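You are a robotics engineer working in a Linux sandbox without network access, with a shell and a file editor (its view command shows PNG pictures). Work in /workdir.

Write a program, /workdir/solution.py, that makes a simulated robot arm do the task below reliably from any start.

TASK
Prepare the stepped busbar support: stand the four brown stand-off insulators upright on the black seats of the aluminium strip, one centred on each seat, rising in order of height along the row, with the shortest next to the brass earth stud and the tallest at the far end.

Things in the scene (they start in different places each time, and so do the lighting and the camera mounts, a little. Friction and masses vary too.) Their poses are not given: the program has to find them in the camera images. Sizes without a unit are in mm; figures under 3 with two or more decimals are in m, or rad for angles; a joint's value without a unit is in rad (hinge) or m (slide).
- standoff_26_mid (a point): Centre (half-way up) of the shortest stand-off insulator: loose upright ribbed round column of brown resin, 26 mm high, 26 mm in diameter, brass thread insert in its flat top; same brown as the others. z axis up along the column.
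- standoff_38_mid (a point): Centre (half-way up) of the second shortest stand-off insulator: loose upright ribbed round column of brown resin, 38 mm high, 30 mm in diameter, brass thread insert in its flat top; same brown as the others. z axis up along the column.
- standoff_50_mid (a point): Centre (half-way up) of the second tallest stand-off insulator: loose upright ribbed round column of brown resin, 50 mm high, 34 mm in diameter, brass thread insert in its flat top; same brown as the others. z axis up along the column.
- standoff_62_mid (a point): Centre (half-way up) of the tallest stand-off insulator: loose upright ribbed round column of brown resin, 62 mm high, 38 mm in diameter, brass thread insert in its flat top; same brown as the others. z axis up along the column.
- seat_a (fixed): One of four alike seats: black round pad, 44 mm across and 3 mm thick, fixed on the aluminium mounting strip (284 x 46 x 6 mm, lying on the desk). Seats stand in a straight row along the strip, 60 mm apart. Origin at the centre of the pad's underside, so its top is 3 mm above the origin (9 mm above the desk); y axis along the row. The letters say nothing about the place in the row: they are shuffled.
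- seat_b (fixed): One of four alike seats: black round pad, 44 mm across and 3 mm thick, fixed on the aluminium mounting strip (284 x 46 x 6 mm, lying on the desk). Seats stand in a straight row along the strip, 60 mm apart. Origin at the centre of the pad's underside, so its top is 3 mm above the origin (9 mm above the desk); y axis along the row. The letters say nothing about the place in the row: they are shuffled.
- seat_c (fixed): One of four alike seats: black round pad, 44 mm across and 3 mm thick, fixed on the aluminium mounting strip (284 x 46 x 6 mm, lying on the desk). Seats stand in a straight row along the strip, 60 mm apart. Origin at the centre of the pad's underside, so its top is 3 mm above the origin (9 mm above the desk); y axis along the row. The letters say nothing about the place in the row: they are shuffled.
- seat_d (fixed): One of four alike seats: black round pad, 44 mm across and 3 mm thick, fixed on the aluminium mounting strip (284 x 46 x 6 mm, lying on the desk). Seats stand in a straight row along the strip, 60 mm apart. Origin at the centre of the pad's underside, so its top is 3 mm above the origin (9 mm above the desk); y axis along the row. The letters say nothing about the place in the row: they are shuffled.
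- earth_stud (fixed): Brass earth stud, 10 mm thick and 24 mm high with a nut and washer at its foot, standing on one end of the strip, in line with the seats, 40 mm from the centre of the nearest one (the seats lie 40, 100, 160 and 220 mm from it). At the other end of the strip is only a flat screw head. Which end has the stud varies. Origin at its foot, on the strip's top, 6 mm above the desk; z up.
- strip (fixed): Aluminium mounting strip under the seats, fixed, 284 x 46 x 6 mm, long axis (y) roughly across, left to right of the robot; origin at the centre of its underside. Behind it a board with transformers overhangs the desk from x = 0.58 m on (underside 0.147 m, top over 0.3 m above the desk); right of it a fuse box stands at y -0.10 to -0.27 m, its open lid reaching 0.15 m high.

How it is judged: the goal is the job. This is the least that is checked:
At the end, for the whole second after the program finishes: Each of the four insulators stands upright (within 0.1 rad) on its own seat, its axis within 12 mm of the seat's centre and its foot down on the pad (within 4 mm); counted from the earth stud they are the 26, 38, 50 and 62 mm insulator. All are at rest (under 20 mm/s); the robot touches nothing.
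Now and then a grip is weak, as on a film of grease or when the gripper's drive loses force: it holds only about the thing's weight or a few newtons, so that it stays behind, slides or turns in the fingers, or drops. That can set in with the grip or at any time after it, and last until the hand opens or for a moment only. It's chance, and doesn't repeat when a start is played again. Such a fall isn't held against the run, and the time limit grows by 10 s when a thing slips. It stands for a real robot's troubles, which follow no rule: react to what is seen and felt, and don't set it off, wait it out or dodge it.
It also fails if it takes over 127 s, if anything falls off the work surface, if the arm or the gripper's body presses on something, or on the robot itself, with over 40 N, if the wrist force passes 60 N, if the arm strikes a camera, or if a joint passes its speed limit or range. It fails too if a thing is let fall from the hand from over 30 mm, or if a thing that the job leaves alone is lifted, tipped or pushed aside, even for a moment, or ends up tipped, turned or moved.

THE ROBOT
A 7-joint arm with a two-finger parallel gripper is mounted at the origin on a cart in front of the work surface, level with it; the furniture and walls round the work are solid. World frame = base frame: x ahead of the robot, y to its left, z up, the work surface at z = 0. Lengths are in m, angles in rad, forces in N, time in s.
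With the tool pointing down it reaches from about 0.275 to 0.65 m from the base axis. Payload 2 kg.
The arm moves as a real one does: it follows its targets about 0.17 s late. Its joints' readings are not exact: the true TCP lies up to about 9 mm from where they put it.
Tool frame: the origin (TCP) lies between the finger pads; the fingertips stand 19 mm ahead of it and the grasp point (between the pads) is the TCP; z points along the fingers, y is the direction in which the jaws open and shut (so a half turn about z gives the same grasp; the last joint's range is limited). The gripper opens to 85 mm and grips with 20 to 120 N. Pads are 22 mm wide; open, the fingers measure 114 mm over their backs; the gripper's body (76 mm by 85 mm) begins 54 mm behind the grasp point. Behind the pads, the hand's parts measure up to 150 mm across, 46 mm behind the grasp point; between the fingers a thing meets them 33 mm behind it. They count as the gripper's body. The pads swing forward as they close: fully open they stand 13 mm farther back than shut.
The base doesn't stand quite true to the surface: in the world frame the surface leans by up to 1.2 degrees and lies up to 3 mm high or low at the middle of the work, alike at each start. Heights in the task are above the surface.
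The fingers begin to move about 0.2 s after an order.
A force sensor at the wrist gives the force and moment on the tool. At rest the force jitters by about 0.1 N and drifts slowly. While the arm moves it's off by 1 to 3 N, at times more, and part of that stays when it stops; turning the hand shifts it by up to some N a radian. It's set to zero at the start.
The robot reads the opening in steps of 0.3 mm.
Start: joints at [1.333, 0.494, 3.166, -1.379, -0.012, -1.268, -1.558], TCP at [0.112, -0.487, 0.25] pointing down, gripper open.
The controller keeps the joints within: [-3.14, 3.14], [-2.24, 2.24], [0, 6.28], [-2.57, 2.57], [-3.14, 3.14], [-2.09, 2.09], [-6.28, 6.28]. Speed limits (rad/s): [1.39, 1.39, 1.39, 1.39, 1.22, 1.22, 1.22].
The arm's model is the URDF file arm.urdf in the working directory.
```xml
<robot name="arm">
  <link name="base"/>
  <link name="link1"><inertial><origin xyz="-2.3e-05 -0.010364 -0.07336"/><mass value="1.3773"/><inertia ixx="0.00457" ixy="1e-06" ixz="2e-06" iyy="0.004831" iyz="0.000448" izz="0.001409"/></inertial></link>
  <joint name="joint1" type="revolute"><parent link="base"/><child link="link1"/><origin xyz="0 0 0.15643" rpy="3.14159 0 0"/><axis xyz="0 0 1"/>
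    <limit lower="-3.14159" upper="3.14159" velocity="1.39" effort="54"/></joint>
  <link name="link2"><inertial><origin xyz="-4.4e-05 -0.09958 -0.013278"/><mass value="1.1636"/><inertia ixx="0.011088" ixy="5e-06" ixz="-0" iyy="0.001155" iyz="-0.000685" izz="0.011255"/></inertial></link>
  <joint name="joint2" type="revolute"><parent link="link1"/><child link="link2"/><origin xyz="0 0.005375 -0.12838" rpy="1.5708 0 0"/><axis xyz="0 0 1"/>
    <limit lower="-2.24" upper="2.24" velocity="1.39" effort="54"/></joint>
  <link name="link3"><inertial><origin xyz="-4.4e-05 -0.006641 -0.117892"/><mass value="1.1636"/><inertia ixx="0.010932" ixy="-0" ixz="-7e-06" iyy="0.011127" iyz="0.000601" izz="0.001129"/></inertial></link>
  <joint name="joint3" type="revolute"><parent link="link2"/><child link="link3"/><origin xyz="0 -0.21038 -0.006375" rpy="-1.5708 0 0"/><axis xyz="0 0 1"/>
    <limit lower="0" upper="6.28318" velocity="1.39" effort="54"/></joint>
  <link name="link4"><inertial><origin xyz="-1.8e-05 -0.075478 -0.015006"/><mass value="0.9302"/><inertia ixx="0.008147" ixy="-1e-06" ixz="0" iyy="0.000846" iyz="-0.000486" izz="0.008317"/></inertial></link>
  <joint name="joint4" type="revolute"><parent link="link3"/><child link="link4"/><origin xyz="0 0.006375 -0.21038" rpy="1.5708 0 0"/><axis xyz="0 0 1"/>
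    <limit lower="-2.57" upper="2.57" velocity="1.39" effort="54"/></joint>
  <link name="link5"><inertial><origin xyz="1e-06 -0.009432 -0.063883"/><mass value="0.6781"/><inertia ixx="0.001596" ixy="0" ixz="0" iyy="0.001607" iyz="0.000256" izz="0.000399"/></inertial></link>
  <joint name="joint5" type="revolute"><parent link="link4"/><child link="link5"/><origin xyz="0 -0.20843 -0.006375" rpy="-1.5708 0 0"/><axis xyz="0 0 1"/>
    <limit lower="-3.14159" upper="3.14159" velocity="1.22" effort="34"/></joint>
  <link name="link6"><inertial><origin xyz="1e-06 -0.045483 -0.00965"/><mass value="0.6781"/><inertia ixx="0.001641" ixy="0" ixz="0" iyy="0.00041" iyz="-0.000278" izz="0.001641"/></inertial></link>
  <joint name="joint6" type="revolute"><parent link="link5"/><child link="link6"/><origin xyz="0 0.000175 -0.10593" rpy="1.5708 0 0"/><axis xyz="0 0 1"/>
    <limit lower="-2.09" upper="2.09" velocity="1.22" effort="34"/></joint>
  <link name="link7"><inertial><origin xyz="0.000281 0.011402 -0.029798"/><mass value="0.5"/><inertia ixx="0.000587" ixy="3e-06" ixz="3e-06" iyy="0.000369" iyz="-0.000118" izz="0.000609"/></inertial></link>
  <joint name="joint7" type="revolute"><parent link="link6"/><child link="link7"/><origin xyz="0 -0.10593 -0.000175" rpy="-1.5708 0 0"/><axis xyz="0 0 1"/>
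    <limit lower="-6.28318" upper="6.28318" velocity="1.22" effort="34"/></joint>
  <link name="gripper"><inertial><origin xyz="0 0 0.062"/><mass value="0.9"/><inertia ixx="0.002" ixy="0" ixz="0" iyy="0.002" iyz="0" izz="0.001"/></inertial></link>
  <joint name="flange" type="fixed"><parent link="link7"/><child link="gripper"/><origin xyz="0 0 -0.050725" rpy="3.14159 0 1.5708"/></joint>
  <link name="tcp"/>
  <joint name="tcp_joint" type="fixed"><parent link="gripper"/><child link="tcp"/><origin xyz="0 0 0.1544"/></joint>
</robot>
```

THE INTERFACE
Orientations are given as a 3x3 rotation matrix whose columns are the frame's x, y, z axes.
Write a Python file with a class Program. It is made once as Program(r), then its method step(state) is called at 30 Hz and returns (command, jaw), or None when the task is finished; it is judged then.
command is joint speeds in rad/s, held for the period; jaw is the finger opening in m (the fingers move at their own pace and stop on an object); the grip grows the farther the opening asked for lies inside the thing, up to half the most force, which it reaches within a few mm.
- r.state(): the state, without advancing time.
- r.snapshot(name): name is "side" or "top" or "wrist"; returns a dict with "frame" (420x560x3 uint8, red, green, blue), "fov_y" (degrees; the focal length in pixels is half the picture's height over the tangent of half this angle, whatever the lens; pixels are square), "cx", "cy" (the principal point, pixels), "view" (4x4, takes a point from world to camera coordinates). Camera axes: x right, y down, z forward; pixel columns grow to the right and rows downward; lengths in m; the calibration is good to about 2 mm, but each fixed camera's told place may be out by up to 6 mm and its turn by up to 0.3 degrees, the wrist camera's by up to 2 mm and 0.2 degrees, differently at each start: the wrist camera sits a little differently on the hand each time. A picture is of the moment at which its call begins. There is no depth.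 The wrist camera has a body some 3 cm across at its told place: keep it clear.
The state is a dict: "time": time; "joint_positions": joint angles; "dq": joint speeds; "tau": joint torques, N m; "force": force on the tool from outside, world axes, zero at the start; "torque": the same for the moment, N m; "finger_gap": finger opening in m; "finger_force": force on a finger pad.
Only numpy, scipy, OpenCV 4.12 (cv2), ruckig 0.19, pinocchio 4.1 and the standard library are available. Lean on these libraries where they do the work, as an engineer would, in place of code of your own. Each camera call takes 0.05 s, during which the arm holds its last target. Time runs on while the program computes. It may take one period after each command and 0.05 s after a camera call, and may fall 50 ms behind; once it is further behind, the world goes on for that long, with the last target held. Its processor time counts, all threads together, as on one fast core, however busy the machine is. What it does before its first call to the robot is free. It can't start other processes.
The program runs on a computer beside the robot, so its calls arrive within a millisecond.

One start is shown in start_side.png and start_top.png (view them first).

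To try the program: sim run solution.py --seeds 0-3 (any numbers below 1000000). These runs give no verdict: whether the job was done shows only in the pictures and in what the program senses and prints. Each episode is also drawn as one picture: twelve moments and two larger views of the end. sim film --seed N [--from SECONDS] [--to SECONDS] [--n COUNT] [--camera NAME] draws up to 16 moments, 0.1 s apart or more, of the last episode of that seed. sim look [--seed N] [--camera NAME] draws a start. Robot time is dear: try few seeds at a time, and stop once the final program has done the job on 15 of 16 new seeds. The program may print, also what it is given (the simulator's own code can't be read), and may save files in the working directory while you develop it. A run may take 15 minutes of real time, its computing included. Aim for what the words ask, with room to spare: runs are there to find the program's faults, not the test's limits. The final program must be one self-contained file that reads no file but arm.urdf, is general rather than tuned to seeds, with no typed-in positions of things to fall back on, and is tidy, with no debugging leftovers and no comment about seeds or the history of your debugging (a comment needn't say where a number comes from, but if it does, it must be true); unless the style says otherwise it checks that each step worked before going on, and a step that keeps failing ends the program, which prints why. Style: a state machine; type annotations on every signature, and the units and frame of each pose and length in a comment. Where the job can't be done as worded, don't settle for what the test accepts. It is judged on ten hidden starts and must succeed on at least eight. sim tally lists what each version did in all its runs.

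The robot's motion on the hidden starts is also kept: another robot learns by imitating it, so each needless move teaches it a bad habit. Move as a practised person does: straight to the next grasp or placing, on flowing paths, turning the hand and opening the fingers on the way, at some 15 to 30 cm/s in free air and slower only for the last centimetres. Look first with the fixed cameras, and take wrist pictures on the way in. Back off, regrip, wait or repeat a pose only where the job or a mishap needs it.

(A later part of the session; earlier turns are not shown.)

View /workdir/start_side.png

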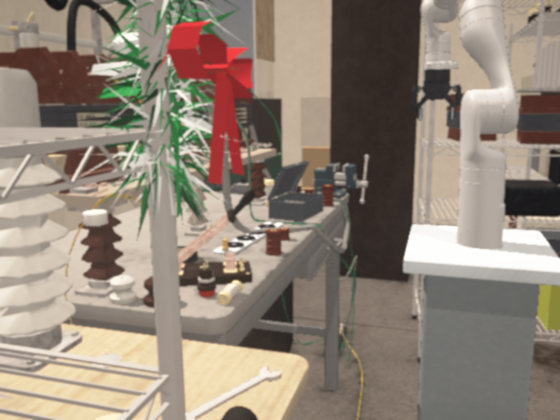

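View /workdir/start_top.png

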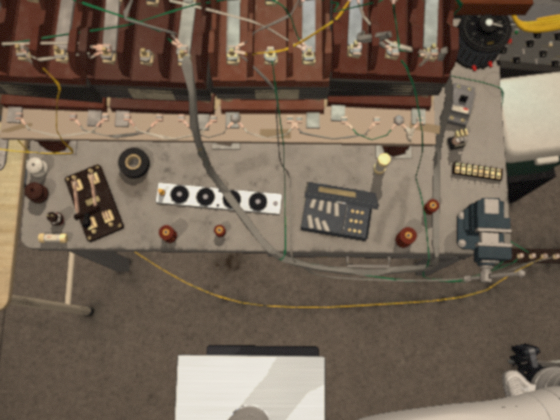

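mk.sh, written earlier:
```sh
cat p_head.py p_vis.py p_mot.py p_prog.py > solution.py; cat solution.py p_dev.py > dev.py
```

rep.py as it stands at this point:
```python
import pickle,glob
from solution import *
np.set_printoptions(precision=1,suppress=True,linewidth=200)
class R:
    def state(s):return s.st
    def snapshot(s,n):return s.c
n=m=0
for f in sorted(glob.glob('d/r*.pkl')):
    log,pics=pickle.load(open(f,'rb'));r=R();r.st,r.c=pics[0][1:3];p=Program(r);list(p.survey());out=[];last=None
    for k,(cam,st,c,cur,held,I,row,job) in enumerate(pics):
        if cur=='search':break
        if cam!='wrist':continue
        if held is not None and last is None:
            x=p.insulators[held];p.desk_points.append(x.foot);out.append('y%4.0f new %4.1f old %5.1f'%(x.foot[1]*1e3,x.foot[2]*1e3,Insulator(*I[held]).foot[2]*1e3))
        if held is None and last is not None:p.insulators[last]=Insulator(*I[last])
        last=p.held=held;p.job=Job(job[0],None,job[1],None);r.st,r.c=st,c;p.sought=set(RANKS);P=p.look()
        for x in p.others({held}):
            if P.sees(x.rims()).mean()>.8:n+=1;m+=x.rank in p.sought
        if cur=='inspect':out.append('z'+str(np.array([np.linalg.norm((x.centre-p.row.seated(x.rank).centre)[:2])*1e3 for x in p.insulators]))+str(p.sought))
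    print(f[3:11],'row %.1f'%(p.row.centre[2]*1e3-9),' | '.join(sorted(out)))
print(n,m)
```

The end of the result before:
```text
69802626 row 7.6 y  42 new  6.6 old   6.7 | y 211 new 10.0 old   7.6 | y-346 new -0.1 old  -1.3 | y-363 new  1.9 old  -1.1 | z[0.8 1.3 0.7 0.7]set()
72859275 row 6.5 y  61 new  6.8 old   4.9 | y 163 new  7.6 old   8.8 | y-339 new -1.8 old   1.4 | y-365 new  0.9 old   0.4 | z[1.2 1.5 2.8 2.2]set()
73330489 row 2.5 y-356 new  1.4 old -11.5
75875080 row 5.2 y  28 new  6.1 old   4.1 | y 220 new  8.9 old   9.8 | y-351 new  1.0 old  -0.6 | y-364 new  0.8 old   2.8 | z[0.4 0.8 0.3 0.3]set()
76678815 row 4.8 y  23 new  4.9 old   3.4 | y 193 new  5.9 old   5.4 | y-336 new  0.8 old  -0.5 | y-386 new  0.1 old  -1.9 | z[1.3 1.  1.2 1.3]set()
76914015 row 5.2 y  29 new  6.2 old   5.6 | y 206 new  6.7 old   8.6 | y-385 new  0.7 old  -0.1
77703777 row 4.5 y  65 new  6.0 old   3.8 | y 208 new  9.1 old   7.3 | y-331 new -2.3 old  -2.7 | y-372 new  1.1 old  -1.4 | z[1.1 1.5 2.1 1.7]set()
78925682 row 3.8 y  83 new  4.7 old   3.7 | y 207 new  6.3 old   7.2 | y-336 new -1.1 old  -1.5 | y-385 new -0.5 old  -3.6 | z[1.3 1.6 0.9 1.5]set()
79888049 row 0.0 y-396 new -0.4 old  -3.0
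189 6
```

```bash
cd /workdir; sed -i 's/n+=1;m+=x.rank in p.sought/n+=1;m+=x.rank in p.sought;x.rank in p.sought and print("  miss",k,cur,x.rank,job[0],P.project(x.top),P.inserts)/' rep.py; python3 rep.py | grep miss; sh mk.sh; sim run f_drop.py --seeds 14-15; sim run f_topple.py --seeds 16-17
```

```text
  miss 5 carry 2 1 [231.5  22.8] [array([284.9, 289. ]), array([131.7, 270.5])]
  miss 6 reach 2 3 [191.4  33. ] [array([286.4, 274. ])]
  miss 16 carry 1 2 [291.4 290. ] [array([280.5, 294.7]), array([273.7, 122.8])]
  miss 19 carry 0 1 [290.8 266.3] [array([284.8, 286.3]), array([273.8, 100.8])]
  miss 5 carry 1 2 [302.2  29.4] [array([285.1, 297.1]), array([ 97.7, 223.9])]
  miss 6 reach 1 1 [298.7  31.5] [array([284.8, 270.6]), array([ 21.2, 264.7])]
seed 14: ran (29.17 s, 0.12 s of it while the program computed)
  peaks (forces smoothed over 0.04 s; joint_speed as a share of its limit): {'wrist_N': 6.62, 'joint_speed': 0.77}
  printed:
    0.1 choose>REACH rank 1 at [ 408.2 -353.4   19. ] yaw (52, 0)->(28, 0) spot None
    2.7 grip>CARRY gap 27.5 F 59 foot [ 411.9 -351.9    0. ] hold [0. 0. 8.]
    The grip on the 38 mm insulator gave way in the lift; putting it back.
    3.3 carry>CARRY err [ 0.4 -0.4 75.9] hold [0. 0. 8.] f [ 0.1 -0.5  2.9] F 15 row [498.3 108.1   9. ]
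    5.0 carry>RELEASE err [ 0.  -0.1  0.8] hold [0.  0.  7.3] f [-1.1  1.1  5.6] F 60 row [498.3 108.1   9. ]
    5.2 choose>REACH rank 1 at [ 412. -352.   19.] yaw (52, 0)->(28, 0) spot None
    6.0 grip>CARRY gap 27.5 F 59 foot [ 412.7 -351.8    0. ] hold [0. 0. 8.]
    inject 6.670760059930839
    Lost hold of the 38 mm insulator; looking for it.
    7.6 carry>SEARCH err [ -51.6 -305.1  173.1] hold [0. 0. 8.] f [-0.7  2.2 -0.8] F 0 row [498.3 108.1   9. ]
    10.0 search>CHOOSE [400.3 235.6  13. ] [ 418.2 -425.8   19.2][ -0.  -0. -10.] [421.6  86.   25. ] [ 494.7 -372.4   31.3]
    10.1 choose>REACH rank 3 at [ 494.7 -372.4   31.3] yaw (-3, 0)->(44, 0) spot None
    11.9 grip>CARRY gap 35.9 F 60 foot [ 495.5 -373.4   -0.7] hold [ 0.  0. 13.]
    15.6 carry>RELEASE err [0.2 0.  0.4] hold [ 0.   0.  11.5] f [-1.6 -0.5  7.6] F 60 row [495.8 108.2  15.6]
    15.9 choose>REACH rank 2 at [418.7  84.7  30.9] yaw (44, 0)->(28, 0) spot None
    18.1 grip>CARRY gap 31.7 F 59 foot [418.6  84.2   6.3] hold [0. 0. 7.]
    inject 18.77076005993084
    Lost hold of the 50 mm insulator; looking for it.
    19.6 carry>SEARCH err [-0.4 -0.1 24.6] hold [0.  0.  6.3] f [-0.8 -0.  -0.9] F 0 row [495.4 107.7  15.7]
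    Stopped in SEARCH: the 50 mm insulator cannot be found at rest within reach.
    log 76939626
seed 15: ran (19.27 s, 0.07 s of it while the program computed)
  peaks (forces smoothed over 0.04 s; joint_speed as a share of its limit): {'wrist_N': 4.13, 'joint_speed': 0.76}
  printed:
    0.1 choose>REACH rank 0 at [ 479.6 -379.5   13. ] yaw (18, 0)->(10, 0) spot None
    2.9 grip>CARRY gap 22.9 F 59 foot [ 482.2 -373.5    0. ] hold [ 0.  0. 14.]
    The grip on the 26 mm insulator gave way in the lift; putting it back.
    3.3 carry>CARRY err [-0.3  0.2 11.9] hold [ 0.  0. 14.] f [-0.6  0.2  0.1] F 15 row [497.6 136.8   9. ]
    4.3 carry>RELEASE err [ 0.1 -0.1  1.8] hold [ 0.   0.  12.3] f [-1.2  0.3  5. ] F 59 row [497.6 136.8   9. ]
    4.6 choose>REACH rank 0 at [ 482.3 -373.7   13. ] yaw (18, 0)->(10, 0) spot None
    5.4 grip>CARRY gap 22.9 F 59 foot [ 481.1 -375.     0. ] hold [ 0.  0. 14.]
    inject 5.821387465642388
    The grip on the 26 mm insulator gave way in the lift; putting it back.
    6.3 carry>CARRY err [  0.8   2.  157.5] hold [ 0.  0. 14.] f [-0.3 -0.4  2.5] F 0 row [497.6 136.8   9. ]
    Lost hold of the 26 mm insulator; looking for it.
    6.6 carry>SEARCH err [  0.   -0.  160.7] hold [ 0.  0. 14.] f [-0.1  0.1  0.2] F 0 row [497.6 136.8   9. ]
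    7.5 search>CHOOSE [ 470.6 -436.9   13. ][ -0.  -0. -10.] [422.9  24.1  19. ] [399.  185.1  25. ] [ 404.9 -344.    33. ]
    7.6 choose>REACH rank 3 at [ 404.9 -344.    33. ] yaw (18, 0)->(50, 0) spot None
    9.3 grip>CARRY gap 35.9 F 60 foot [ 403.5 -344.2   -2.3] hold [ 0.  0. 13.]
    inject 9.796387465642388
    The grip on the 62 mm insulator gave way in the lift; putting it back.
    10.3 carry>CARRY err [  1.1   1.2 158.4] hold [ 0.  0. 13.] f [-1.  -0.7  2.1] F 0 row [497.6 136.8   9. ]
    Lost hold of the 62 mm insulator; looking for it.
    10.6 carry>SEARCH err [  0.   -0.  162.2] hold [ 0.  0. 13.] f [-0.2  0.3  0.8] F 0 row [497.6 136.8   9. ]
    Stopped in SEARCH: the 62 mm insulator cannot be found at rest within reach.
    log 79405000
seed 14 drawn, picture: /workdir/pics/film_23_14.png
seed 15 drawn, picture: /workdir/pics/film_23_15.png
2 run
seed 16: ran (29.43 s, 0.08 s of it while the program computed)
  peaks (forces smoothed over 0.04 s; joint_speed as a share of its limit): {'wrist_N': 8.74, 'joint_speed': 0.88}
  printed:
    0.2 choose>REACH rank 0 at [ 486.5 -386.6   13. ] yaw (13, 0)->(13, 0) spot None
    3.0 grip>CARRY gap 22.6 F 59 foot [ 491.8 -373.3    1.9] hold [ 0.  0. 14.]
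    6.5 carry>RELEASE err [0.2 0.  1.7] hold [ 0.   0.  13.6] f [-2.7 -0.2 10. ] F 60 row [491.4 112.2  15.5]
    6.8 choose>REACH rank 3 at [418.5  64.   37.3] yaw (14, 0)->(14, 0) spot None
    8.8 grip>CARRY gap 35.7 F 60 foot [418.5  63.8   7.1] hold [ 0.  0. 13.]
    14.2 carry>SEARCH err [-46.8 -46.3  62.3] hold [ 0.  0. 13.] f [ 0.3 -0.8  0.3] F 0 row [490.8 111.7  16.3]
    16.4 search>CHOOSE [489.5  21.6  28.7] [ 410.6 -347.3   20.3] [405.5 241.2  34.7] [421.  176.5  24.4][-4.4 -9.  -0. ]
    16.4 choose>REACH rank 2 at [405.5 241.2  34.7] yaw (-9, 0)->(-9, 0) spot None
    18.2 grip>CARRY gap 31.7 F 59 foot [405.1 240.2   6.2] hold [0. 0. 7.]
    20.1 carry>RELEASE err [ 0.  -0.   1.1] hold [0.  0.  6.6] f [-2.8 -1.   8.3] F 60 row [490.7 110.4  14. ]
    20.4 choose>REACH rank 1 at [ 410.6 -347.3   20.3] yaw (54, 0)->(14, 0) spot None
    24.4 grip>CARRY gap 27.5 F 59 foot [ 410.3 -347.3    0.1] hold [0. 0. 8.]
    27.9 carry>RELEASE err [ 0.1 -0.1  2.2] hold [0. 0. 7.] f [-1.9 -0.4  9.2] F 60 row [491.3 112.1  15.6]
    Stopped in CHOOSE: there is no room to move the 62 mm insulator.
    log 79748751
seed 17: ran (44.83 s)
  peaks (forces smoothed over 0.04 s; joint_speed as a share of its limit): {'wrist_N': 12.75, 'joint_speed': 0.88}
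  printed:
    0.1 choose>REACH rank 1 at [ 474.3 -367.    19. ] yaw (22, 0)->(14, 0) spot None
    2.9 grip>CARRY gap 27.5 F 59 foot [ 482.2 -359.7    1.9] hold [0. 0. 8.]
    6.2 carry>RELEASE err [-0.  -0.   2.8] hold [0.  0.  7.1] f [-2.6 -0.3  8.4] F 60 row [495.5  95.5  15.4]
    6.5 choose>REACH rank 2 at [415.9  87.1  32.8] yaw (14, 0)->(22, 0) spot None
    8.5 grip>CARRY gap 31.7 F 59 foot [415.5  86.9   8.3] hold [0. 0. 7.]
    13.7 carry>SEARCH err [-48.8  29.7  76.2] hold [0. 0. 7.] f [0.4 1.3 1.1] F 0 row [495.1  94.9  15.6]
    15.9 search>CHOOSE [ 410.  -341.5   14.7] [495.   64.   34.1] [420.1 164.1  24.1][-4.4 -9.  -0. ] [393.9 227.5  37.4]
    16.0 choose>REACH rank 3 at [393.9 227.5  37.4] yaw (-17, 0)->(-25, 0) spot None
    17.8 grip>CARRY gap 35.7 F 60 foot [395.4 226.8  10.3] hold [ 0.  0. 13.]
    19.4 carry>RELEASE err [-0.1 -0.1  3.5] hold [ 0.   0.  14.2] f [-1.4 -1.   7.8] F 61 row [495.2  93.3  15.4]
    19.7 choose>REACH rank 0 at [ 410.  -341.5   14.7] yaw (-57, 0)->(-17, 0) spot None
    23.6 grip>CARRY gap 22.9 F 59 foot [ 412.  -342.8   -0.9] hold [ 0.  0. 14.]
    27.1 carry>RELEASE err [ 0.1  0.  -0.4] hold [ 0.   0.  13.6] f [-1.9 -0.1  8.8] F 59 row [497.   95.6  15.3]
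    27.4 choose>REACH rank 2 at [421.3 167.   25.4] yaw (-26, 0)->(0, 0) spot [407.7 137.1  23.3]
    29.9 grip>CARRY gap 30.0 F 59 foot [431.7 187.8  25.2] hold [0. 0. 8.]
    32.2 carry>RELEASE err [-0.2 -0.   1.4] hold [0. 0. 8.] f [-3.4 -1.1 12.6] F 60 row [495.7  93.7  15.3]
    32.5 choose>REACH rank 2 at [407.5 137.   23.3] yaw (0, -45)->(0, 45) spot [406.7 155.2  31.3]
    34.9 grip>CARRY gap 30.0 F 59 foot [407.4 163.6  25. ] hold [ 0.7  0.  10.6]
    37.8 carry>RELEASE err [ 0.5 -3.9  9.7] hold [ 0.7  0.  10.6] f [ -0.8 -12.2   6.2] F 59 row [495.7  93.7  15.3]
    38.1 choose>REACH rank 2 at [407.1 151.3  31.3] yaw (-8, 0)->(-24, 0) spot None
    40.1 grip>CARRY gap 31.7 F 59 foot [405.2 159.4   7.3] hold [0. 0. 7.]
    42.2 carry>RELEASE err [ 0.  -0.   0.9] hold [0. 0. 8.] f [-1.4 -0.5  8.6] F 60 row [496.1  94.1  15.2]
    43.5 inspect>DONE [ 0.2  1.2 -0. ] [ 0.3 -0.1  0.1] [ 0.3  0.9 -0. ] [-0.3  0.1  0.7]set()
    Done: all four insulators were seen standing on their seats.
    log 67254574
seed 16 drawn, picture: /workdir/pics/film_25_16.png
seed 17 drawn, picture: /workdir/pics/film_25_17.png
2 run
```

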